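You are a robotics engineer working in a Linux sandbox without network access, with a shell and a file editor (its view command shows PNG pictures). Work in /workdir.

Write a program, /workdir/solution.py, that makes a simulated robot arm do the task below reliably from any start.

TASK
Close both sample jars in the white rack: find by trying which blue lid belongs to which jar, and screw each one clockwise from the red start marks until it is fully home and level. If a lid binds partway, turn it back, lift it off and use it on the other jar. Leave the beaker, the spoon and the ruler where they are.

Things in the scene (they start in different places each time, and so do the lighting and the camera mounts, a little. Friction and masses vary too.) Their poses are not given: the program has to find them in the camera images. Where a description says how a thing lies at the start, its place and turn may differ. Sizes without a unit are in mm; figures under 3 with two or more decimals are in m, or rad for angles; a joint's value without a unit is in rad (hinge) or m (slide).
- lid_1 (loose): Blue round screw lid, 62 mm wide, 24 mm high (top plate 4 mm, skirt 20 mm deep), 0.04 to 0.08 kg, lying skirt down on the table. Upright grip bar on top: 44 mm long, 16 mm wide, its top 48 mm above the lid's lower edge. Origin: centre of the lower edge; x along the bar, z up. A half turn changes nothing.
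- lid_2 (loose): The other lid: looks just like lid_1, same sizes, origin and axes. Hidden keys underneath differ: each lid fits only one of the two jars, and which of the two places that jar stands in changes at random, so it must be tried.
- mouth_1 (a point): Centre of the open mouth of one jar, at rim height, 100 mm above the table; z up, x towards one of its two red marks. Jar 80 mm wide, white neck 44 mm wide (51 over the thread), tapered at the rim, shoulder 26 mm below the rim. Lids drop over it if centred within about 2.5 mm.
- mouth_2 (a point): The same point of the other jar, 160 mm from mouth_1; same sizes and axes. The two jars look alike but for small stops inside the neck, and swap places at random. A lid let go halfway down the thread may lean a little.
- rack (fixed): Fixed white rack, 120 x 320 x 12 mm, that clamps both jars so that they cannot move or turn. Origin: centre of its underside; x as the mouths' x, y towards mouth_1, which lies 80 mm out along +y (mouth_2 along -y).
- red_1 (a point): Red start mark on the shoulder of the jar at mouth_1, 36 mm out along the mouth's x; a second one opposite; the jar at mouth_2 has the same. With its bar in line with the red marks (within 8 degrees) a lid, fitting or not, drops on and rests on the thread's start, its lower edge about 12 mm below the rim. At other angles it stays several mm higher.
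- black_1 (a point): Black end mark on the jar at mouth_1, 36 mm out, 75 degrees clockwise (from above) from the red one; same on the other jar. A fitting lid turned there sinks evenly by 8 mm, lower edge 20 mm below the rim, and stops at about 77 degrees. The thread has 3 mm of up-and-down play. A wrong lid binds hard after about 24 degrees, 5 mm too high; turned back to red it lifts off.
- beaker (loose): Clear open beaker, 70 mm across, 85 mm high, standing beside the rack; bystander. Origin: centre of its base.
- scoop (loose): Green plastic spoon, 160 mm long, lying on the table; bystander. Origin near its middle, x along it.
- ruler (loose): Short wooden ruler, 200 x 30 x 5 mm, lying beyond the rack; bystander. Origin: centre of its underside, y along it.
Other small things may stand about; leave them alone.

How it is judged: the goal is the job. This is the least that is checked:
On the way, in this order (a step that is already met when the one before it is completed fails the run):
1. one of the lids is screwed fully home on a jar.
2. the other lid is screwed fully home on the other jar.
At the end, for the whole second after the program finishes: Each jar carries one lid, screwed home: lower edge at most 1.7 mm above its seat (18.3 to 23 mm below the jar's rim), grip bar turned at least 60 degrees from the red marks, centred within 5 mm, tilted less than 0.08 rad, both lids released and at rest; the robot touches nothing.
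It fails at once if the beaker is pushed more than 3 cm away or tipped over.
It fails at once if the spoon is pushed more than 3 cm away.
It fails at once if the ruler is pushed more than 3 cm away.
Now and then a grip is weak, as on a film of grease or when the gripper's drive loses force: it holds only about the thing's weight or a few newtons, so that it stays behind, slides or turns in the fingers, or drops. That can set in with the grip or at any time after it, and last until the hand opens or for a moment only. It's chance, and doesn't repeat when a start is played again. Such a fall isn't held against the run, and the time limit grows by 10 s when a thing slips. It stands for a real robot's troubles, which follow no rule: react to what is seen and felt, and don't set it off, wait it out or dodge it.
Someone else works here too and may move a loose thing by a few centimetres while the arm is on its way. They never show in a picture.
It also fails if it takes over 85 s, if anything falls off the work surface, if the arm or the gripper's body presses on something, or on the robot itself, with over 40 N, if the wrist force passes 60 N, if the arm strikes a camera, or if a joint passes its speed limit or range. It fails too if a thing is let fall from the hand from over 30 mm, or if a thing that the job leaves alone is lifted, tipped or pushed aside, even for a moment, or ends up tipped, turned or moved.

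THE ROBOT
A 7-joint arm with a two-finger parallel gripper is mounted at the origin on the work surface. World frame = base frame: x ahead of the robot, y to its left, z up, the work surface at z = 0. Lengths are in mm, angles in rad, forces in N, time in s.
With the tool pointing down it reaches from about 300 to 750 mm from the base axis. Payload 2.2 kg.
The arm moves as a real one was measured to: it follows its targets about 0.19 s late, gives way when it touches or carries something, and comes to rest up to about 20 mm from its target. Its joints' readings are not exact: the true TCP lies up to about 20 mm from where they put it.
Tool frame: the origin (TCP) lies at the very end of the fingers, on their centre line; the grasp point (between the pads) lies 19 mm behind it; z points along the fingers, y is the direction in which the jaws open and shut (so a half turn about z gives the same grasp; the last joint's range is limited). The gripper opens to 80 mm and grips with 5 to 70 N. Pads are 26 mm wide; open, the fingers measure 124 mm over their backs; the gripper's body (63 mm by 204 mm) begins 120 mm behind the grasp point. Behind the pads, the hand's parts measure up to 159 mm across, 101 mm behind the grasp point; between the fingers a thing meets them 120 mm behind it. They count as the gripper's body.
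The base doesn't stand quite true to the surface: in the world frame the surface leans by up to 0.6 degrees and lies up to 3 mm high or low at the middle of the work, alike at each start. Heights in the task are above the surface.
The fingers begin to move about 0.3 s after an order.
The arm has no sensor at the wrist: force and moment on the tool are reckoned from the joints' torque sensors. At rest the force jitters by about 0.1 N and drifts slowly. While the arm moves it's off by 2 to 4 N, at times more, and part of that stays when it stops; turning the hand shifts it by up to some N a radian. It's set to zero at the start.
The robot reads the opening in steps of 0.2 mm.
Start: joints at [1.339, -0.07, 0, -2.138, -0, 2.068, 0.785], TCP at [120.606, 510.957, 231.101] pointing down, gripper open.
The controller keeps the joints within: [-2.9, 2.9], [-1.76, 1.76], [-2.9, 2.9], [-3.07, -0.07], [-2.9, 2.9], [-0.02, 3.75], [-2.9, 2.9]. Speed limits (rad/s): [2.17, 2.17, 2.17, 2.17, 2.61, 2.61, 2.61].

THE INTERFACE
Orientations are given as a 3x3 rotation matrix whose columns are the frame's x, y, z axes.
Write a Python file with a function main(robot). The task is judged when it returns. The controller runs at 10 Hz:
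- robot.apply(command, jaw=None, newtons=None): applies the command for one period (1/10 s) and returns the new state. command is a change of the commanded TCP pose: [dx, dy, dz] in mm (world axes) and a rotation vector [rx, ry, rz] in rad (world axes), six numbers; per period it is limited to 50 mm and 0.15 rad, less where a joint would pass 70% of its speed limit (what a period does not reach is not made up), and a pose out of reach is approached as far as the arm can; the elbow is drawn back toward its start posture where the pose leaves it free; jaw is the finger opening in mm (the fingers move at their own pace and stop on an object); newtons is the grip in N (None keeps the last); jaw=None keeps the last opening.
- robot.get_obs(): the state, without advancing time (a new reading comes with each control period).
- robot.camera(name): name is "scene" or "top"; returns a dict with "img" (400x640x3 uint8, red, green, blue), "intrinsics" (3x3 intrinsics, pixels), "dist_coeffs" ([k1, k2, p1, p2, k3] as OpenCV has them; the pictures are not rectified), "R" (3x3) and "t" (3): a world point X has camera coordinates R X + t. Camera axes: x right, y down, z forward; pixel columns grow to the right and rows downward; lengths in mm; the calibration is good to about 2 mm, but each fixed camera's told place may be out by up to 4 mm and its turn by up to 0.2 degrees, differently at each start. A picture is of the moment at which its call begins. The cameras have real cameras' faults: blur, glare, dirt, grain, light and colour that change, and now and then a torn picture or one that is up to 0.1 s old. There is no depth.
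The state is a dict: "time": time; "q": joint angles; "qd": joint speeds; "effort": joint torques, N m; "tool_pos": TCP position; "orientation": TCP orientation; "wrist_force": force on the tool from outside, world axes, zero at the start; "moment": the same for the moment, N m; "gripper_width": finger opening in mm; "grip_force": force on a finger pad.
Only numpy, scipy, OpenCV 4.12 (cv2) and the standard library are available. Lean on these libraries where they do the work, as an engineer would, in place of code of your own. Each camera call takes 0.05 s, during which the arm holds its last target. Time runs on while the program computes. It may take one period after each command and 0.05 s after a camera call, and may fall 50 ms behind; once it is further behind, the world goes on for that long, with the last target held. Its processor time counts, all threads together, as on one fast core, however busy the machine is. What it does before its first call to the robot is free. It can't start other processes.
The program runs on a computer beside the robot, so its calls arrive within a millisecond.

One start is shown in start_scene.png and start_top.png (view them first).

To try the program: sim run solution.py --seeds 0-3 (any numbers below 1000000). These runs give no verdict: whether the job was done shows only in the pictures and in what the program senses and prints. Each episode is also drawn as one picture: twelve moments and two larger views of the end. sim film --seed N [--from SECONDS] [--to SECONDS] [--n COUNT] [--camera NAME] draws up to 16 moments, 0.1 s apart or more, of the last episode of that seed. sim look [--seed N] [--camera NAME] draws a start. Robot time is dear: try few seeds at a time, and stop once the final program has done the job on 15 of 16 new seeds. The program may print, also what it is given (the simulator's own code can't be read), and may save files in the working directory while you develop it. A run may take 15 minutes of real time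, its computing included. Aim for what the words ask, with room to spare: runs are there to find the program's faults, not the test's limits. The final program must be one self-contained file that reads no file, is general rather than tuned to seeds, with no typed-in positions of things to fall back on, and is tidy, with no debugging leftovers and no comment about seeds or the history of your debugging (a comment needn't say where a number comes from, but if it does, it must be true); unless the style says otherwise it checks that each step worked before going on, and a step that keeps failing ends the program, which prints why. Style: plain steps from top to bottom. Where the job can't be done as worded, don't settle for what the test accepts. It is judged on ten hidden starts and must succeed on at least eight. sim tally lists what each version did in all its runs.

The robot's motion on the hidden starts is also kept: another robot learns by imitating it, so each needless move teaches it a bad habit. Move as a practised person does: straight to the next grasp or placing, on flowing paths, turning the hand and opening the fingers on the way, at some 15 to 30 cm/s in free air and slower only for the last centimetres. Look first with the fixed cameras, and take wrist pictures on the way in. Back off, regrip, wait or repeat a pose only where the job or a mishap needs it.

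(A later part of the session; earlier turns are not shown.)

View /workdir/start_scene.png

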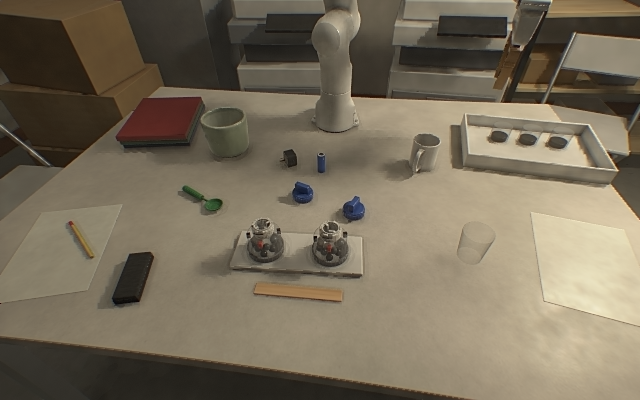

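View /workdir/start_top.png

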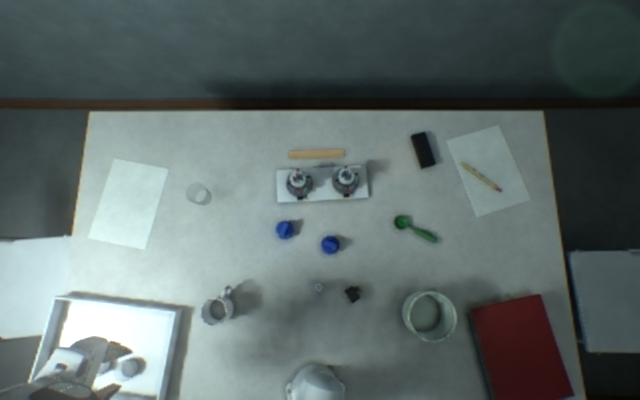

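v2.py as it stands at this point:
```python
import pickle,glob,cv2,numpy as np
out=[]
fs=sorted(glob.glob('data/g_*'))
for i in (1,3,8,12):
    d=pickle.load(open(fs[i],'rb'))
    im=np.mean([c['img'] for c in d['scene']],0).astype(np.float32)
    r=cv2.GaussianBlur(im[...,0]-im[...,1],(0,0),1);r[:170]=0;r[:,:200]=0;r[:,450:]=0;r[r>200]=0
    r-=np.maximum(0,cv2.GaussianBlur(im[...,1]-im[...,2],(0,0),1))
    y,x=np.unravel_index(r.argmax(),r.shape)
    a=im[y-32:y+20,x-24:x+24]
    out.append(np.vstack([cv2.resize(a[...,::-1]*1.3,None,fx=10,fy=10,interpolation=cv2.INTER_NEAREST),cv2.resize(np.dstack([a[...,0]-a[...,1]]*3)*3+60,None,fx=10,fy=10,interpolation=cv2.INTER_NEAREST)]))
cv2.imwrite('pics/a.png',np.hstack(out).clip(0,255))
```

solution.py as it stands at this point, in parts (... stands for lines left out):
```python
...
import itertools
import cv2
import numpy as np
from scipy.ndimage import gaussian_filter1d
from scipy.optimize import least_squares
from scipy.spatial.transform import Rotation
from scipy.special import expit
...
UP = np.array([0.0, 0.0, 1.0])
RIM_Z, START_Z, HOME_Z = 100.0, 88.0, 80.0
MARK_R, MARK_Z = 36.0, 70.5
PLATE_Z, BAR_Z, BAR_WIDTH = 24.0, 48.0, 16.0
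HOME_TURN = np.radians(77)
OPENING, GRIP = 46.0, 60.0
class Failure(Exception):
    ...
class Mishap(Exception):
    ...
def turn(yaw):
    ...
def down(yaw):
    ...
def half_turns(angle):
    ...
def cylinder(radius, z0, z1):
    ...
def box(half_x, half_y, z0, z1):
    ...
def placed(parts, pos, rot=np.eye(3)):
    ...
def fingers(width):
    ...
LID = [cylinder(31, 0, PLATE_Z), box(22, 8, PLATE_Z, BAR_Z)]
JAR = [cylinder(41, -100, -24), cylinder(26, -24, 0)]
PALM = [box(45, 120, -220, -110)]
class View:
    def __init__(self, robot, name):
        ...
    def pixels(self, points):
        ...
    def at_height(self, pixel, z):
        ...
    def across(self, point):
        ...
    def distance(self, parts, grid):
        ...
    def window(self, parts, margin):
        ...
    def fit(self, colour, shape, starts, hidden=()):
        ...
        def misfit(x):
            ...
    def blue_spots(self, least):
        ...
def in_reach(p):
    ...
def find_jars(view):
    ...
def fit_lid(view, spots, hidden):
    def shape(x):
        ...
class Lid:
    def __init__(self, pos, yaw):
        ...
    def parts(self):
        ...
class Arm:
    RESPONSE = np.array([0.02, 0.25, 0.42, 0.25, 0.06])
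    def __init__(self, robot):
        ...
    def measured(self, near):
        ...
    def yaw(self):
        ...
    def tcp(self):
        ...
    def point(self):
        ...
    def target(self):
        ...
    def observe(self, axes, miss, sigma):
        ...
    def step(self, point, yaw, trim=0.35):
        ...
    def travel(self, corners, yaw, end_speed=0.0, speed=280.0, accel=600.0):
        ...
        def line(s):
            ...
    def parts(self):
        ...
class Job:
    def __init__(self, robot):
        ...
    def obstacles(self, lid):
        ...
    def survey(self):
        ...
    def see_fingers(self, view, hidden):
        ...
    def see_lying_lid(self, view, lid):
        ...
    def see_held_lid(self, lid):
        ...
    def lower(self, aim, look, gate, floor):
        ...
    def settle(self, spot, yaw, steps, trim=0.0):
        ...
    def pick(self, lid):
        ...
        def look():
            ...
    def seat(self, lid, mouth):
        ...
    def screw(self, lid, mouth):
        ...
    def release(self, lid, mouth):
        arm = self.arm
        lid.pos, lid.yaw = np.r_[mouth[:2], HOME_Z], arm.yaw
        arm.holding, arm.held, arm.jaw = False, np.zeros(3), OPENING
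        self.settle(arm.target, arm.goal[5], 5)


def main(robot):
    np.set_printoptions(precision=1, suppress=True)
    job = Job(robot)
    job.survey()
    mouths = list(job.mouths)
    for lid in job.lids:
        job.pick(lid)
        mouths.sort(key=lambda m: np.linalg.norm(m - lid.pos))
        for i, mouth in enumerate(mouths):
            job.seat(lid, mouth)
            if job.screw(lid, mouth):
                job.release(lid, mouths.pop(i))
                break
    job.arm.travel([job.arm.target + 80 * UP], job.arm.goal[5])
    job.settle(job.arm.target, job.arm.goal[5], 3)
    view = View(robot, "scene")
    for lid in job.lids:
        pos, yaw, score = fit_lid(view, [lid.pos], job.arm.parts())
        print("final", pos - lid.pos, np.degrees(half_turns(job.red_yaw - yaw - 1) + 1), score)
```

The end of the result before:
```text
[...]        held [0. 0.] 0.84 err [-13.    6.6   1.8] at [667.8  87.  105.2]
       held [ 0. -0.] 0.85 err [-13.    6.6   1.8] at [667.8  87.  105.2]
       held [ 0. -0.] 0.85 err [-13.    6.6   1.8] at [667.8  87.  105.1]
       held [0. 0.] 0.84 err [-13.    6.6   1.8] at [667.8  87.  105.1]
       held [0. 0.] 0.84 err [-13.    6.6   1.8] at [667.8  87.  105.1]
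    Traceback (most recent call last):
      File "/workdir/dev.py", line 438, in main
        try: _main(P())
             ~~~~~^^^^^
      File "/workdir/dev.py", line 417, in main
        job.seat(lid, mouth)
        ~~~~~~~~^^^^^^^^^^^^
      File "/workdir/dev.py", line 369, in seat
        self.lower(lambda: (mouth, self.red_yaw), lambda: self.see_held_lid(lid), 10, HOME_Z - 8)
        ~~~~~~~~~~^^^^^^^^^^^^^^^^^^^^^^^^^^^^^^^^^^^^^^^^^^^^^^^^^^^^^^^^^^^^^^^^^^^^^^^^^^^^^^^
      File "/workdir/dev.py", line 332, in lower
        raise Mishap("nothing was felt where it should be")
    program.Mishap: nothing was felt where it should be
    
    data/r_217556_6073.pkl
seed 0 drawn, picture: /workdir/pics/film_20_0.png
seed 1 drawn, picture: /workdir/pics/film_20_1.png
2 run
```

```bash
cd /workdir; cat > show.py <<'E'
import sys,pickle,cv2,numpy as np
log=pickle.load(open(sys.argv[1],'rb'));t0,t1=float(sys.argv[2]),float(sys.argv[3])
def proj(c,X):
    return cv2.projectPoints(np.array(X,float).reshape(-1,3),cv2.Rodrigues(np.array(c['R']))[0],np.array(c['t']),c['intrinsics'],c['dist_coeffs'])[0].reshape(-1,2)
out=[]
for k,n,c,o in log:
    if k=='c' and n=='scene' and t0<=o['time']<=t1:
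        x,y=(proj(c,o['tool_pos'])[0]-[32,28]).astype(int)
        im=cv2.warpAffine(c['img'][...,::-1],np.array([[5,0,-5.*x],[0,5,-5.*y]]),(320,320),flags=cv2.INTER_CUBIC)
        cv2.putText(im,'%.1f'%o['time'],(5,20),0,.7,(0,255,255),2);out.append(im)
out=out[:24];out+=[out[0]*0]*(-len(out)%6)
cv2.imwrite('pics/a.png',np.vstack([np.hstack(out[i:i+6]) for i in range(0,len(out),6)]))
E
cat > tr.py <<'E'
import sys,pickle,numpy as np
np.set_printoptions(suppress=True,linewidth=200,precision=1)
log=pickle.load(open(sys.argv[1],'rb'));t0,t1=float(sys.argv[2]),float(sys.argv[3])
p=np.array([120.606,510.957,231.101])
for k,c,j,o in log:
    if k=='a':
        p=p+c[:3];R=o['orientation']
        if t0<=o['time']<=t1: print('%.2f'%o['time'],o['tool_pos'],p-o['tool_pos'],'yaw %.1f'%np.degrees(np.arctan2(R[1,0],R[0,0])),R[:2,2]*100,o['wrist_force'],(o['moment']*10),'%.1f %.0f'%(o['gripper_width'],o['grip_force']))
E
python3 show.py data/r_217571_10009.pkl 1 30; python3 tr.py data/r_217571_10009.pkl 2.2 14.5
```

View /workdir/pics/a.png

```text
2.20 [337.1 259.6 169.3] [ 27.9 -30.3  -5.2] yaw 8.1 [0.2 1.2] [ 4.1 -4.3 -0.6] [-7.5 -7.3 -2.3] 46.1 0
2.30 [349.7 244.2 167. ] [ 29.3 -29.7  -8.5] yaw 3.2 [0.5 1.5] [ 4.9 -5.2 -0.4] [-9.3 -8.2 -2.9] 46.1 0
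2.40 [362.5 229.1 163.4] [ 28.8 -27.2 -16.7] yaw -1.1 [0.7 1.6] [ 5.4 -6.3 -0.6] [-11.1  -8.8  -3.2] 46.1 0
2.50 [375.  214.8 156.8] [ 20.8 -16.6 -31. ] yaw -4.7 [0.9 1.7] [ 5.8 -7.9 -0.5] [-13.6  -9.5  -3.8] 46.1 0
2.60 [386.1 203.7 145.3] [ 10.8  -5.6 -37.4] yaw -7.5 [1.3 1.5] [ 6.2 -8.9 -0.1] [-14.7 -10.   -3.9] 46.1 0
2.70 [392.3 197.9 128.2] [  5.1   0.5 -32.2] yaw -9.2 [1.4 0.7] [ 5.8 -8.7 -1.1] [-14.8  -9.2  -4. ] 46.1 0
2.85 [394.2 195.2 102.2] [  9.6   6.1 -14.6] yaw -10.2 [ 0.8 -1. ] [ 5.2 -9.1 -1.5] [-15.1  -8.4  -3.7] 46.1 0
2.95 [395.1 195.2  90.8] [ 8.9  6.7 -8.2] yaw -10.5 [ 0.5 -1.5] [ 6.1 -7.8  0.3] [-12.5 -10.4  -3.7] 46.1 0
3.05 [396.1 196.2  83. ] [ 8.8  6.2 -6.9] yaw -10.8 [ 0.4 -1.5] [ 7.3 -8.  -1.3] [-13.3 -12.1  -4.2] 46.1 0
3.20 [397.5 197.6  75.3] [ 7.3  5.9 -6.8] yaw -11.4 [ 0.4 -1.1] [ 5.2 -8.8 -0.4] [-14.2  -8.9  -3.7] 46.1 0
3.30 [398.4 198.4  71.4] [  7.4   5.4 -10.2] yaw -11.6 [ 0.6 -1. ] [ 5.  -8.2 -0.3] [-13.5  -8.2  -3.4] 46.1 0
3.40 [399.1 199.8  66.6] [  7.2   4.2 -13.8] yaw -11.7 [ 0.7 -0.8] [ 4.5 -8.2  0.4] [-13.2  -7.4  -3.4] 46.1 0
3.55 [399.8 200.9  56.6] [  4.9   3.  -11.5] yaw -11.7 [ 0.6 -0.7] [ 4.8 -7.7 -0.8] [-12.4  -7.7  -3.3] 46.1 0
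3.65 [399.8 200.9  50. ] [ 5.   2.7 -9.6] yaw -11.1 [ 0.4 -0.7] [ 5.4 -8.  -1. ] [-13.5  -9.   -3.6] 46.1 0
3.75 [399.8 200.9  43.9] [ 5.1  2.6 -7.5] yaw -10.5 [ 0.2 -0.6] [ 5.2 -7.5 -1.7] [-12.7  -8.4  -3.4] 46.1 0
3.85 [399.9 200.7  38.7] [ 5.   2.7 -5.6] yaw -10.1 [ 0.1 -0.6] [ 5.  -8.8  0.1] [-14.4  -8.3  -3.5] 46.1 0
3.95 [400.1 200.5  34.5] [ 4.6  2.9 -3.9] yaw -9.8 [ 0.  -0.5] [ 4.7 -7.8 -0.4] [-12.9  -7.8  -3.2] 46.1 0
4.05 [400.3 200.3  31.2] [ 4.2  3.  -2.9] yaw -9.6 [-0.  -0.4] [ 5.1 -6.9 -0.6] [-11.2  -8.6  -3.3] 46.1 0
4.15 [400.5 200.4  28.7] [ 3.8  2.9 -2.7] yaw -9.4 [-0.  -0.4] [ 5.6 -7.1 -0.1] [-11.6 -10.   -3.6] 46.1 0
4.25 [400.7 200.6  26.8] [ 3.4  2.7 -2.9] yaw -9.3 [ 0.  -0.3] [ 6.  -8.4  2.9] [-14.   -9.4  -3.9] 46.1 2
4.35 [401.3 201.1  26.6] [ 2.4  2.1 -5.1] yaw -9.2 [ 0.2 -0. ] [ 4.5 -9.   2.5] [-15.4  -6.2  -3.6] 46.1 2
4.45 [401.9 201.5  26.6] [ 1.3  1.5 -8. ] yaw -9.2 [0.3 0.2] [ 4.7 -8.7  2.8] [-15.4  -6.4  -3.7] 46.1 2
4.55 [402.4 201.8  26.3] [  0.2   0.8 -11.1] yaw -9.1 [0.4 0.3] [ 4.2 -9.1  6.8] [-16.3  -4.8  -3.8] 46.1 4
4.65 [402.8 202.2  26.2] [ 2.2  1.7 -0.1] yaw -9.1 [0.6 0.5] [ 3.4 -9.3  8.1] [-17.2  -2.9  -3.6] 46.1 4
4.80 [403.4 202.5  26.5] [11.3  2.9 -0.4] yaw -9.0 [0.6 0.6] [ 3.9 -9.   3.9] [-15.8  -4.9  -4.1] 46.1 3
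4.90 [405.1 203.2  27.2] [ 9.1  2.  -2.1] yaw -5.8 [0.8 0.7] [ 4.9 -7.3 -0.2] [-12.7  -7.9  -3.2] 46.1 0
5.00 [407.8 203.   26.7] [ 6.4  2.  -1.9] yaw -2.8 [0.9 0.7] [ 3.8 -7.5  2.8] [-13.   -4.6  -3. ] 46.1 2
5.10 [410.1 203.2  26.9] [ 4.4  1.8 -1.8] yaw -1.6 [1.1 0.8] [ 4.7 -7.3  2.3] [-12.2  -7.   -3.1] 39.8 1
5.20 [411.2 203.6  26.9] [ 3.5  1.5 -1.5] yaw -1.2 [1.1 0.8] [ 4.1 -7.9  3. ] [-13.2  -6.1  -3. ] 30.3 2
5.30 [411.9 204.1  26.5] [ 2.9  1.  -1.1] yaw -1.0 [1.1 0.8] [ 5.3 -8.   2.6] [-15.2  -8.4  -3.4] 20.3 2
5.40 [412.6 204.3  26.5] [ 2.2  0.6 -0.9] yaw -0.9 [1.1 0.9] [ 4.4 -7.3  2.8] [-13.1  -6.1  -3.2] 13.8 35
5.50 [412.8 204.5  26.5] [ 1.9  0.3 -0.7] yaw -0.8 [1.1 0.9] [ 4.5 -7.8  2.4] [-14.1  -6.7  -3.3] 14.2 27
5.60 [412.8 204.6  26.5] [ 1.7  0.  -0.5] yaw -0.7 [1.1 0.9] [ 4.4 -7.9  2.5] [-13.9  -6.4  -3.3] 14.2 27
5.70 [412.9 204.6  26.5] [ 1.5 -0.2  2.6] yaw -0.7 [1.1 0.9] [ 4.6 -8.   1.9] [-14.7  -7.2  -3.4] 14.2 27
5.80 [412.9 204.6  26.7] [ 1.3 -0.5 11.1] yaw -0.7 [1.  0.9] [ 5.3 -7.2 -0.5] [-12.1  -9.1  -3.2] 14.1 27
5.90 [412.3 204.7  27.3] [ 1.8 -0.8 24.8] yaw -0.7 [0.4 0.7] [ 5.2 -7.8 -1.5] [-13.   -8.9  -3.3] 14.1 27
6.00 [412.2 205.2  30.2] [ 1.8 -1.6 42.7] yaw -0.7 [-0.6  0.3] [ 5.9 -6.2 -2.9] [-10.8  -9.8  -3.1] 14.1 27
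6.10 [413.4 206.5  39.6] [ 0.7 -3.3 61.2] yaw -0.7 [-1.5  0.1] [ 5.3 -5.7 -3.7] [-10.4  -9.2  -2.9] 14.1 27
6.20 [415.4 207.9  57.9] [-1.7 -5.6 73.3] yaw -0.7 [-2.   0.3] [ 6.5 -6.9 -3.2] [-12.  -11.6  -3.5] 14.1 27
6.30 [417.6 209.   84.7] [-4.4 -8.2 76.4] yaw -0.9 [-2.1  0.6] [ 5.  -6.3 -2.5] [-10.5  -9.4  -2.6] 14.1 27
6.40 [419.1 209.1 116.9] [  3.  -16.2  68.1] yaw -1.9 [-1.8  1. ] [ 5.2 -6.6 -1.6] [-11.5  -9.4  -3.1] 14.1 27
6.50 [421.5 206.6 149.3] [ 21.6 -29.   39. ] yaw -3.2 [-0.9  1.4] [ 3.7 -6.8 -0.6] [-12.4  -6.9  -3. ] 14.1 27
6.60 [429.9 198.7 174.3] [ 35.  -36.4  12.5] yaw -4.7 [0.7 1.8] [ 4.3 -7.2  1.2] [-12.4  -7.8  -3.7] 14.1 27
6.70 [444.6 184.3 186. ] [ 42.7 -37.   -2. ] yaw -6.7 [2.1 1.9] [ 5.8 -6.2  0.2] [-10.9  -9.2  -4.1] 14.1 27
6.80 [462.3 166.4 188. ] [ 48.4 -33.3  -6.9] yaw -9.1 [2.6 1.6] [ 3.9 -7.3 -0.9] [-12.4  -6.3  -3.4] 14.1 27
6.90 [482.2 149.3 185. ] [ 50.4 -27.8  -6.8] yaw -11.4 [2.3 1. ] [ 4.7 -9.1  1.6] [-13.9  -8.4  -4.3] 14.1 27
7.00 [504.1 134.  180.4] [ 45.2 -20.2  -9. ] yaw -12.9 [1.9 0. ] [ 4.9 -8.7 -1.6] [-15.1  -7.7  -3.9] 14.1 27
7.10 [525.6 121.3 174.6] [ 30.6  -9.3 -14.5] yaw -13.8 [ 1.5 -1.1] [ 5.6 -8.3 -0.1] [-13.7  -8.8  -3.6] 14.1 27
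7.20 [542.  112.6 165.7] [ 16.2   0.  -12.5] yaw -14.1 [ 0.9 -2.2] [ 7.  -7.8 -0.9] [-12.6 -11.5  -3.7] 14.1 27
7.35 [551.5 108.2 149.7] [ 2.6  1.6 -0.2] yaw -14.2 [-1.  -3.2] [ 6.4 -9.  -1.5] [-14.9 -10.4  -3.4] 14.1 27
7.45 [551.6 108.1 142.8] [2.4 3.1 7.8] yaw -14.1 [-2.1 -3.4] [ 6.6 -9.5 -3. ] [-16.1 -11.5  -3.8] 14.1 27
7.55 [550.9 108.  140.8] [ 3.9  3.6 10. ] yaw -14.0 [-2.5 -3.1] [ 6.  -7.7 -1.2] [-12.7 -10.8  -3.8] 14.1 27
7.70 [551.5 108.1 141. ] [2.6 3.6 8.6] yaw -14.0 [-2.5 -2.3] [ 6.5 -7.7 -1.6] [-12.7 -11.6  -3.7] 14.1 27
7.80 [552.6 108.1 141.2] [1.5 3.6 6.4] yaw -14.0 [-2.2 -1.9] [ 6.4 -7.5 -1.6] [-12.7 -11.2  -3.6] 14.1 27
7.90 [553.5 108.3 141.4] [0.6 3.4 4.2] yaw -14.0 [-2.  -1.7] [ 6.3 -8.  -1.1] [-13.2 -11.5  -3.8] 14.1 27
8.05 [554.1 108.6 141.3] [0.3 2.6 2.3] yaw -13.9 [-1.8 -1.5] [ 6.3 -7.9 -1.1] [-13.4 -10.9  -3.8] 14.1 27
8.15 [554.  108.7 140.7] [0.3 2.5 0.9] yaw -13.9 [-1.7 -1.4] [ 6.1 -8.  -0.8] [-13.3 -10.8  -3.8] 14.1 27
8.25 [553.7 108.7 139.7] [ 0.6  2.6 -0.1] yaw -13.9 [-1.6 -1.4] [ 5.2 -8.9 -0.4] [-14.6  -9.2  -3.6] 14.1 27
8.40 [553.  108.5 137.7] [ 1.4  2.7 -0.1] yaw -13.9 [-1.6 -1.3] [ 4.7 -8.7 -0.5] [-14.   -8.4  -3.3] 14.1 27
8.50 [552.7 108.5 136.4] [ 1.7  2.7 -0.8] yaw -13.9 [-1.6 -1.2] [ 5.9 -8.3 -0.7] [-13.9 -10.2  -3.7] 14.1 27
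8.60 [552.6 108.5 134.8] [ 1.8  2.6 -1.2] yaw -13.9 [-1.6 -1.2] [ 5.7 -8.9 -1.2] [-15.  -10.   -3.7] 14.1 27
8.70 [552.6 108.6 132.9] [ 1.8  2.6 -1.3] yaw -13.9 [-1.6 -1.2] [ 5.1 -8.5 -0.7] [-13.9  -8.9  -3.5] 14.1 27
8.80 [552.5 108.6 130.8] [ 1.9  2.5 -1.2] yaw -13.9 [-1.6 -1.2] [ 5.8 -8.4 -1.2] [-14.1 -10.1  -3.8] 14.1 27
8.90 [552.5 108.7 128.6] [ 1.9  2.5 -1. ] yaw -13.9 [-1.6 -1.1] [ 5.2 -8.4 -1.4] [-14.2  -9.4  -3.6] 14.1 27
9.00 [552.6 108.7 126.7] [ 1.8  2.5 -1.1] yaw -13.9 [-1.6 -1.1] [ 3.7 -9.3  2.8] [-15.8  -4.9  -3.4] 14.1 27
9.10 [552.5 108.8 126.6] [ 1.9  2.4 -3. ] yaw -13.9 [-1.6 -1.1] [ 3.2 -9.6  2.4] [-17.   -4.   -3.2] 14.1 27
9.20 [552.6 108.8 126.5] [ 1.8  2.4 -4.9] yaw -13.9 [-1.6 -1. ] [ 3.1 -9.8  3.5] [-17.   -3.4  -3.3] 14.1 27
9.30 [552.6 108.9 126.3] [3.4 2.8 7.3] yaw -13.9 [-1.6 -1. ] [ 3.2 -9.8  4.3] [-17.2  -3.4  -3.3] 14.1 27
9.40 [552.7 108.9 126.4] [3.4 2.8 7.1] yaw -14.0 [-1.5 -0.9] [ 3.4 -9.8  2.4] [-17.2  -3.7  -3.3] 14.1 27
9.55 [552.7 108.9 126.5] [-2.9  2.7 14. ] yaw -14.0 [-1.5 -0.8] [ 3.3 -9.9  1.7] [-17.7  -3.8  -3.4] 14.1 27
9.65 [553.  109.1 127.2] [-3.3  2.3 12.2] yaw -14.0 [-1.4 -0.8] [  4.3 -10.3  -0.8] [-17.   -7.3  -3.4] 14.1 27
9.75 [553.2 110.  128.5] [-4.   1.4 10.9] yaw -13.9 [-1.2 -0.7] [  5.  -10.1  -1.3] [-16.9  -9.   -3.9] 14.1 27
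9.85 [553.4 110.7 129.3] [-5.   0.5 10.4] yaw -13.8 [-1.1 -0.6] [ 5.8 -9.3 -0.4] [-15.7 -10.   -4. ] 14.1 27
9.95 [553.4 110.8 129.8] [-6.1 -0.   8.3] yaw -13.8 [-1.  -0.5] [ 5.5 -9.7  0.1] [-16.2  -9.6  -4. ] 14.1 27
10.05 [552.6 110.5 129.6] [-5.3  0.3  6.5] yaw -13.9 [-1.1 -0.5] [ 4.9 -8.7 -0.6] [-14.5  -8.6  -3.6] 14.1 27
10.15 [551.4 110.  128.6] [-4.1  0.8  5.5] yaw -13.9 [-1.3 -0.5] [ 6.3 -8.  -0.2] [-13.1 -11.1  -4.1] 14.1 27
10.25 [550.5 109.8 127.1] [-3.2  1.   5. ] yaw -13.9 [-1.3 -0.5] [ 5.7 -8.8 -0.4] [-14.7 -10.3  -4. ] 14.1 27
10.35 [550.4 109.9 126.5] [-3.1  0.9  3.6] yaw -13.9 [-1.2 -0.4] [ 5.3 -9.5  1.9] [-16.7  -8.5  -4.1] 14.1 27
10.45 [550.6 110.  126.4] [-3.3  0.9  1.6] yaw -13.9 [-1.1 -0.4] [ 5.1 -8.7  2.4] [-15.2  -7.7  -4. ] 14.1 27
10.55 [550.8 110.  126.3] [-3.5  0.8 -0.2] yaw -13.9 [-1.  -0.3] [ 4.7 -8.7  3.6] [-15.2  -6.2  -3.9] 14.1 27
10.65 [550.8 110.  126.1] [-3.5  0.8 -2. ] yaw -13.9 [-0.9 -0.3] [ 4.8 -9.   4.8] [-15.8  -6.4  -4. ] 14.1 27
10.75 [550.9 110.  125.8] [0.8 2.2 6.8] yaw -13.9 [-0.8 -0.2] [ 4.2 -8.9  5.4] [-15.4  -5.4  -4. ] 14.2 27
10.85 [551.  110.  126.1] [0.7 2.2 6.5] yaw -13.9 [-0.8 -0.2] [ 5.3 -8.7  2.1] [-14.9  -9.   -3.9] 14.2 27
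11.00 [551.  110.1 126.2] [-3.7  0.8 13.6] yaw -13.9 [-0.8 -0.1] [ 5.6 -8.6  1.4] [-15.1  -9.1  -3.8] 14.2 27
11.10 [551.3 110.2 126.9] [-4.2  0.6 12. ] yaw -13.9 [-0.6 -0.1] [ 5.2 -9.  -1.2] [-15.1  -8.8  -3.7] 14.1 27
11.20 [551.7 110.5 128.2] [-5.   0.1 10.6] yaw -13.9 [-0.4 -0. ] [ 4.8 -8.6 -1.9] [-15.   -8.1  -3.7] 14.1 27
11.30 [551.9 110.8 128.9] [-5.9 -0.4 10.1] yaw -13.9 [-0.3  0. ] [ 4.2 -8.8 -1.8] [-15.5  -6.9  -3.4] 14.1 27
11.40 [551.8 110.8 129.2] [-6.6 -0.8  8.3] yaw -13.9 [-0.3  0.1] [ 4.2 -8.7 -1.7] [-15.2  -7.1  -3.5] 14.1 27
11.50 [551.1 110.6 128.8] [-5.9 -0.6  6.7] yaw -13.9 [-0.4  0.1] [ 4.5 -8.5 -2.1] [-15.   -7.6  -3.6] 14.1 27
11.60 [549.8 110.3 127.7] [-4.6 -0.2  5.7] yaw -13.9 [-0.7  0.1] [ 5.  -8.2 -1.1] [-13.8  -8.8  -3.6] 14.1 27
11.70 [548.4 110.  126.4] [-3.2  0.1  5. ] yaw -13.9 [-0.9  0. ] [ 5.5 -8.5 -0.7] [-14.1  -9.6  -4. ] 14.1 27
11.80 [548.2 110.  126.1] [-3.   0.1  3.3] yaw -13.9 [-0.9  0. ] [ 5.9 -8.7  1.2] [-15.3  -9.   -4.2] 14.1 27
11.90 [548.2 109.9 126. ] [-3.   0.1  1.5] yaw -13.9 [-0.9  0.1] [ 5.7 -8.9  2.3] [-15.6  -8.3  -4.3] 14.1 27
12.00 [548.2 110.  125.9] [-3.   0.1 -0.4] yaw -13.9 [-0.8  0.1] [ 5.5 -9.   3.2] [-16.   -7.6  -4.4] 14.1 27
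12.10 [548.3 110.  125.6] [-1.3  1.4  6.5] yaw -13.9 [-0.7  0.1] [ 5.1 -9.2  3.6] [-15.9  -6.9  -4.4] 14.1 27
12.20 [548.3 110.  125.9] [-1.4  1.3  6.2] yaw -13.9 [-0.7  0.2] [ 5.6 -9.1  0.7] [-16.5  -8.   -4.4] 14.1 27
12.35 [548.3 110.2 126. ] [-2.9 -0.2 13.3] yaw -13.9 [-0.7  0.2] [ 5.5 -8.8  0.5] [-15.9  -8.2  -4. ] 14.1 27
12.45 [548.6 110.2 126.6] [-3.3 -0.3 11.8] yaw -13.9 [-0.6  0.2] [ 5.8 -8.3 -1.9] [-14.3  -9.9  -4.1] 14.1 27
12.55 [549.  110.3 127.7] [-3.9 -0.6 10.6] yaw -13.9 [-0.4  0.3] [ 6.5 -8.2 -1.2] [-14.  -11.   -4.3] 14.1 27
12.65 [549.2 110.5 128.4] [-4.4 -0.9 10.3] yaw -13.9 [-0.3  0.3] [ 6.3 -8.  -1.4] [-13.9 -10.5  -4.2] 14.1 27
12.75 [549.3 110.5 128.7] [-4.9 -1.3  8.4] yaw -13.9 [-0.2  0.3] [ 6.  -7.9 -1.3] [-13.4 -10.4  -4.1] 14.1 27
12.85 [549.1 110.5 128.5] [-4.7 -1.2  6.6] yaw -13.9 [-0.2  0.3] [ 6.3 -8.  -1.1] [-13.7 -10.8  -4.3] 14.1 27
12.95 [548.2 110.2 127.8] [-3.8 -1.   5.4] yaw -13.9 [-0.4  0.3] [ 6.1 -9.1 -1.1] [-15.5 -10.7  -4.4] 14.1 27
13.05 [547.  110.  126.6] [-2.6 -0.7  4.5] yaw -13.9 [-0.7  0.3] [ 6.5 -8.9 -1. ] [-14.9 -11.1  -4.4] 14.1 27
13.15 [546.1 109.8 125.4] [-1.7 -0.6  3.7] yaw -13.9 [-0.8  0.3] [ 6.4 -8.5 -1. ] [-14.2 -10.6  -4.2] 14.1 27
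13.25 [545.4 109.7 124.1] [-1.  -0.5  3. ] yaw -13.9 [-0.7  0.3] [ 5.2 -9.  -1.4] [-15.6  -8.9  -3.9] 14.1 27
13.35 [544.8 109.6 122.9] [-0.4 -0.4  2.3] yaw -13.9 [-0.7  0.3] [ 4.6 -9.1 -0.7] [-15.5  -8.   -3.5] 14.1 27
13.45 [544.2 109.5 121.6] [ 0.2 -0.3  1.6] yaw -13.9 [-0.6  0.3] [ 3.9 -7.9 -0.7] [-13.5  -7.   -3.2] 14.1 27
13.55 [543.7 109.4 120.3] [ 0.7 -0.2  0.8] yaw -13.9 [-0.6  0.3] [ 4.5 -7.8 -1.1] [-13.3  -7.8  -3.5] 14.1 27
13.65 [543.3 109.3 119.2] [ 1.  -0.1 -0. ] yaw -13.9 [-0.4  0.4] [ 5.3 -9.4 -1.6] [-16.5  -9.4  -4. ] 14.1 27
13.75 [543.3 109.2 118.1] [ 1.1  0.  -0.9] yaw -13.9 [-0.3  0.4] [ 6.5 -8.9 -1.3] [-15.4 -11.8  -4.5] 14.1 27
13.85 [543.2 109.1 116.6] [ 1.2  0.1 -1.5] yaw -14.0 [-0.2  0.4] [ 5.8 -8.4 -0.3] [-14.  -10.5  -3.9] 14.1 27
13.95 [543.  109.1 115.6] [ 1.3  0.1 -2.4] yaw -13.9 [-0.2  0.4] [ 3.6 -8.3  2.7] [-14.8  -5.5  -3.6] 14.1 27
14.05 [543.2 109.2 115.6] [ 1.2  0.1 -4.4] yaw -13.9 [-0.1  0.4] [ 3.7 -8.   3.2] [-13.9  -5.1  -3.7] 14.1 27
14.15 [543.2 109.2 115.4] [-2.3  0.6  6.3] yaw -13.9 [-0.1  0.4] [ 3.6 -8.   3.9] [-14.   -4.7  -3.5] 14.1 27
14.25 [543.3 109.3 115.6] [-2.3  0.5  6.1] yaw -13.9 [-0.1  0.5] [ 4.4 -8.2  2. ] [-14.3  -7.3  -3.6] 14.1 27
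14.40 [543.2 109.8 115.6] [-2.2  0.1  6.1] yaw -13.9 [-0.1  0.5] [ 5.  -8.6  1. ] [-14.7  -8.6  -3.8] 14.1 27
14.50 [543.2 109.7 115.6] [-2.2  0.2  6.1] yaw -14.3 [-0.1  0.5] [ 4.8 -7.8  1.4] [-12.6  -8.6  -3.5] 14.1 27
```

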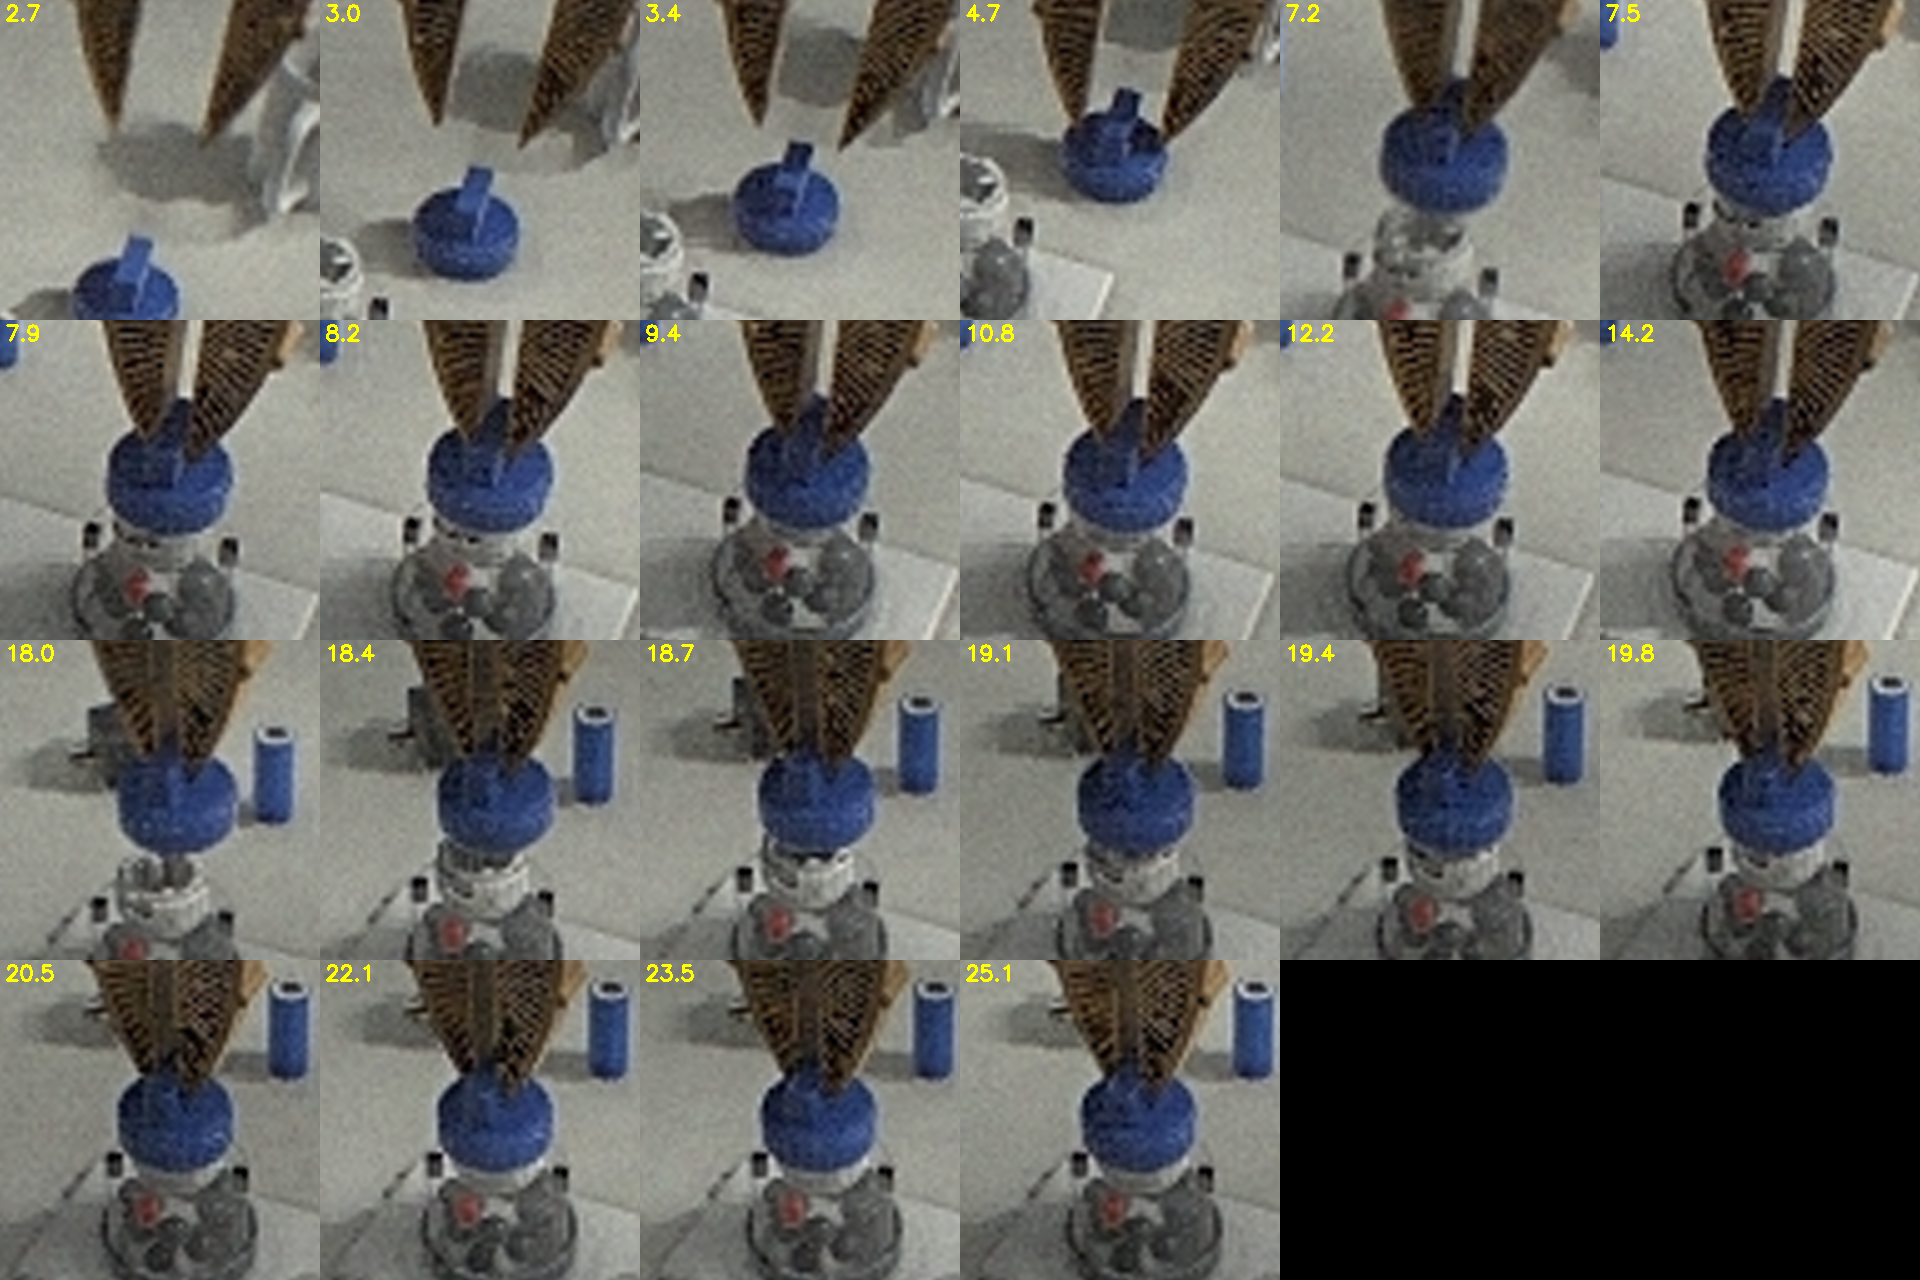

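```bash
cd /workdir; python3 - <<'E'
s=open('solution.py').read()
s=s[:s.index('def main(robot)')]+'''
def main(robot):
    np.set_printoptions(precision=1, suppress=True)
    arm=Arm(robot);arm.jaw=46
    rng=np.random.default_rng(int(abs(robot.camera("scene")["t"][0])))
    for i,(x,y) in enumerate([(380,300),(520,280),(640,230),(690,80),(560,120),(430,130),(370,-30),(520,-20),(680,-60),(620,-190),(490,-170),(360,-260),(520,-270),(560,0)]):
        z=rng.choice([118,118,170]);yaw=rng.uniform(-1,1.2)
        p=np.array([x,y,z],float)
        arm.travel([p+60*UP,p+35*UP],yaw,60,accel=450)
        E=[]
        while arm.target[2]>z:
            h=arm.target[2]-z
            arm.step(arm.target-np.clip(.2*h,2.2,7)*UP,yaw,.4);E.append((arm.point-p)[:2])
        print(p,np.array(E)[[2,4,6,-1]].ravel())
        for k in range(3): arm.step(arm.target,yaw,0)
        robot.camera("scene")
'''+open('wrap.txt').read().replace('r_%d','c_%d')
open('cal.py','w').write(s)
E
sim run cal.py --seeds 3-5
```

```text
seed 3: ran (43.75 s)
  peaks (forces smoothed over 0.04 s; joint_speed as a share of its limit): {'wrist_N': 1.74, 'joint_speed': 0.44}; upsets: ['lid_1 was moved 25 mm at 9.1 s']
  printed:
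    [380. 300. 118.] [-4.2 -0.2 -1.4 -0.3  0.5 -0.3  0.3  0. ]
    [520. 280. 118.] [-3.  -1.9 -3.7 -0.3  0.8  1.2  2.4  1.3]
    [640. 230. 118.] [-1.8 -0.1 -3.6  1.  -0.2  1.3  3.   2.1]
    [690.  80. 118.] [-10.1  -2.3  -6.4   2.2  -2.1   2.6   2.2   1.9]
    [560. 120. 170.] [-11.8  -3.7 -10.6  -3.9  -6.3  -3.1  -2.   -2.1]
    [430. 130. 118.] [-7.  -4.5 -5.9 -4.  -4.4 -3.3 -2.9 -1.9]
    [370. -30. 170.] [-8.9  2.6 -7.9  2.2 -4.3 -0.2 -0.4 -3.5]
    [520. -20. 170.] [-5.2 -0.9  0.2 -0.8  3.5 -0.6  0.7 -0.4]
    [680. -60. 118.] [-0.9  0.2 -1.8  0.2  2.1 -0.6  2.1 -1.9]
    [ 620. -190.  118.] [-9.7  5.  -7.6  4.3 -4.1  3.4 -0.9  1.9]
    [ 490. -170.  170.] [-13.8   3.3 -10.6   2.8  -6.3   1.3  -2.2   0.2]
    [ 360. -260.  170.] [-5.4  7.1 -4.2  6.1 -2.2  4.1  0.2  0.8]
    [ 520. -270.  118.] [-4.8  2.2 -0.5  0.1  3.5 -1.   1.9  0.1]
    [560.   0. 118.] [-11.4  -4.7  -6.9  -4.7  -2.9  -1.9   0.7  -0.3]
    data/c_217692_10986.pkl
seed 4: ran (43.15 s)
  peaks (forces smoothed over 0.04 s; joint_speed as a share of its limit): {'wrist_N': 1.74, 'joint_speed': 0.45}
  printed:
    [380. 300. 170.] [-3.3  0.6 -1.3  1.1  0.8 -0.1  1.2 -1.7]
    [520. 280. 118.] [-1.7 -1.1 -3.   1.1  1.4  2.   1.8  0.9]
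    [640. 230. 118.] [-4.4 -3.7 -2.5 -0.5  1.4  2.   2.3  2.6]
    [690.  80. 118.] [-9.   1.5 -8.1  3.6 -3.5  1.5  1.1  1.2]
    [560. 120. 170.] [-13.7  -3.7 -10.8  -3.5  -6.6  -2.6  -2.8  -1.4]
    [430. 130. 118.] [-4.8 -1.3 -4.8 -1.4 -3.1 -1.2 -1.4 -0.9]
    [370. -30. 118.] [-11.2   7.6  -7.8   5.2  -4.4   1.1  -1.   -2.5]
    [520. -20. 118.] [-5.9 -1.  -1.7 -1.   3.  -0.6  1.4 -0.1]
    [680. -60. 118.] [-0.2  1.4 -1.7  1.6  1.4  1.3  2.7  1.2]
    [ 620. -190.  118.] [-10.7   6.2  -8.4   5.7  -4.6   4.6  -1.3   3.5]
    [ 490. -170.  118.] [-5.5  2.9 -6.2  3.1 -4.6  2.3 -2.9  1.9]
    [ 360. -260.  118.] [-6.9  8.4 -5.   6.5 -3.1  2.9 -1.4 -0.9]
    [ 520. -270.  118.] [-5.4  1.6 -1.6 -0.3  2.4 -1.9  1.7 -0.8]
    [560.   0. 118.] [-11.4  -5.1  -7.2  -4.7  -3.1  -2.    0.9  -0.3]
    data/c_217692_7125.pkl
seed 5: ran (45.85 s)
  peaks (forces smoothed over 0.04 s; joint_speed as a share of its limit): {'wrist_N': 1.8, 'joint_speed': 0.53}
  printed:
    [380. 300. 118.] [-4.2 -0.2 -1.4 -0.3  0.5 -0.3  0.3  0. ]
    [520. 280. 118.] [-3.  -1.9 -3.8 -0.1  0.8  1.4  2.4  1.3]
    [640. 230. 170.] [-3.8 -3.5 -1.5  0.2  2.5  2.6  2.2  2.7]
    [690.  80. 118.] [-8.6  2.1 -4.5  3.7 -1.3  3.   2.   0.6]
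    [560. 120. 118.] [-9.4 -3.3 -8.6 -3.8 -6.6 -3.6 -4.1 -1.8]
    [430. 130. 170.] [-12.6  -4.1  -9.6  -3.1  -5.1  -1.7  -0.9  -0.4]
    [370. -30. 170.] [-10.2   4.4  -7.3   3.4  -3.4   1.2  -0.1  -0.2]
    [520. -20. 170.] [-4.5 -0.8  1.4  0.1  3.2  1.5  0.5  0.6]
    [680. -60. 170.] [ 1.3 -0.3  0.6  0.1  2.8 -0.2  3.6  0.1]
    [ 620. -190.  170.] [-9.6  8.8 -7.8  7.9 -4.   5.8 -0.8  1. ]
    [ 490. -170.  170.] [-5.6  1.5 -6.2  1.5 -4.5  0.8 -1.1 -0.9]
    [ 360. -260.  118.] [-2.8  3.8 -3.4  1.9 -2.8 -0.1 -1.8 -2. ]
    [ 520. -270.  170.] [-3.3 -0.9 -3.  -0.9  1.5 -2.3  1.2 -0.6]
    [560.   0. 170.] [-8.1 -1.9 -2.4 -2.4  0.3 -1.5  0.1  0.1]
    data/c_217693_11257.pkl
seed 3 drawn, picture: /workdir/pics/film_23_3.png
seed 4 drawn, picture: /workdir/pics/film_23_4.png
seed 5 drawn, picture: /workdir/pics/film_23_5.png
3 run
```

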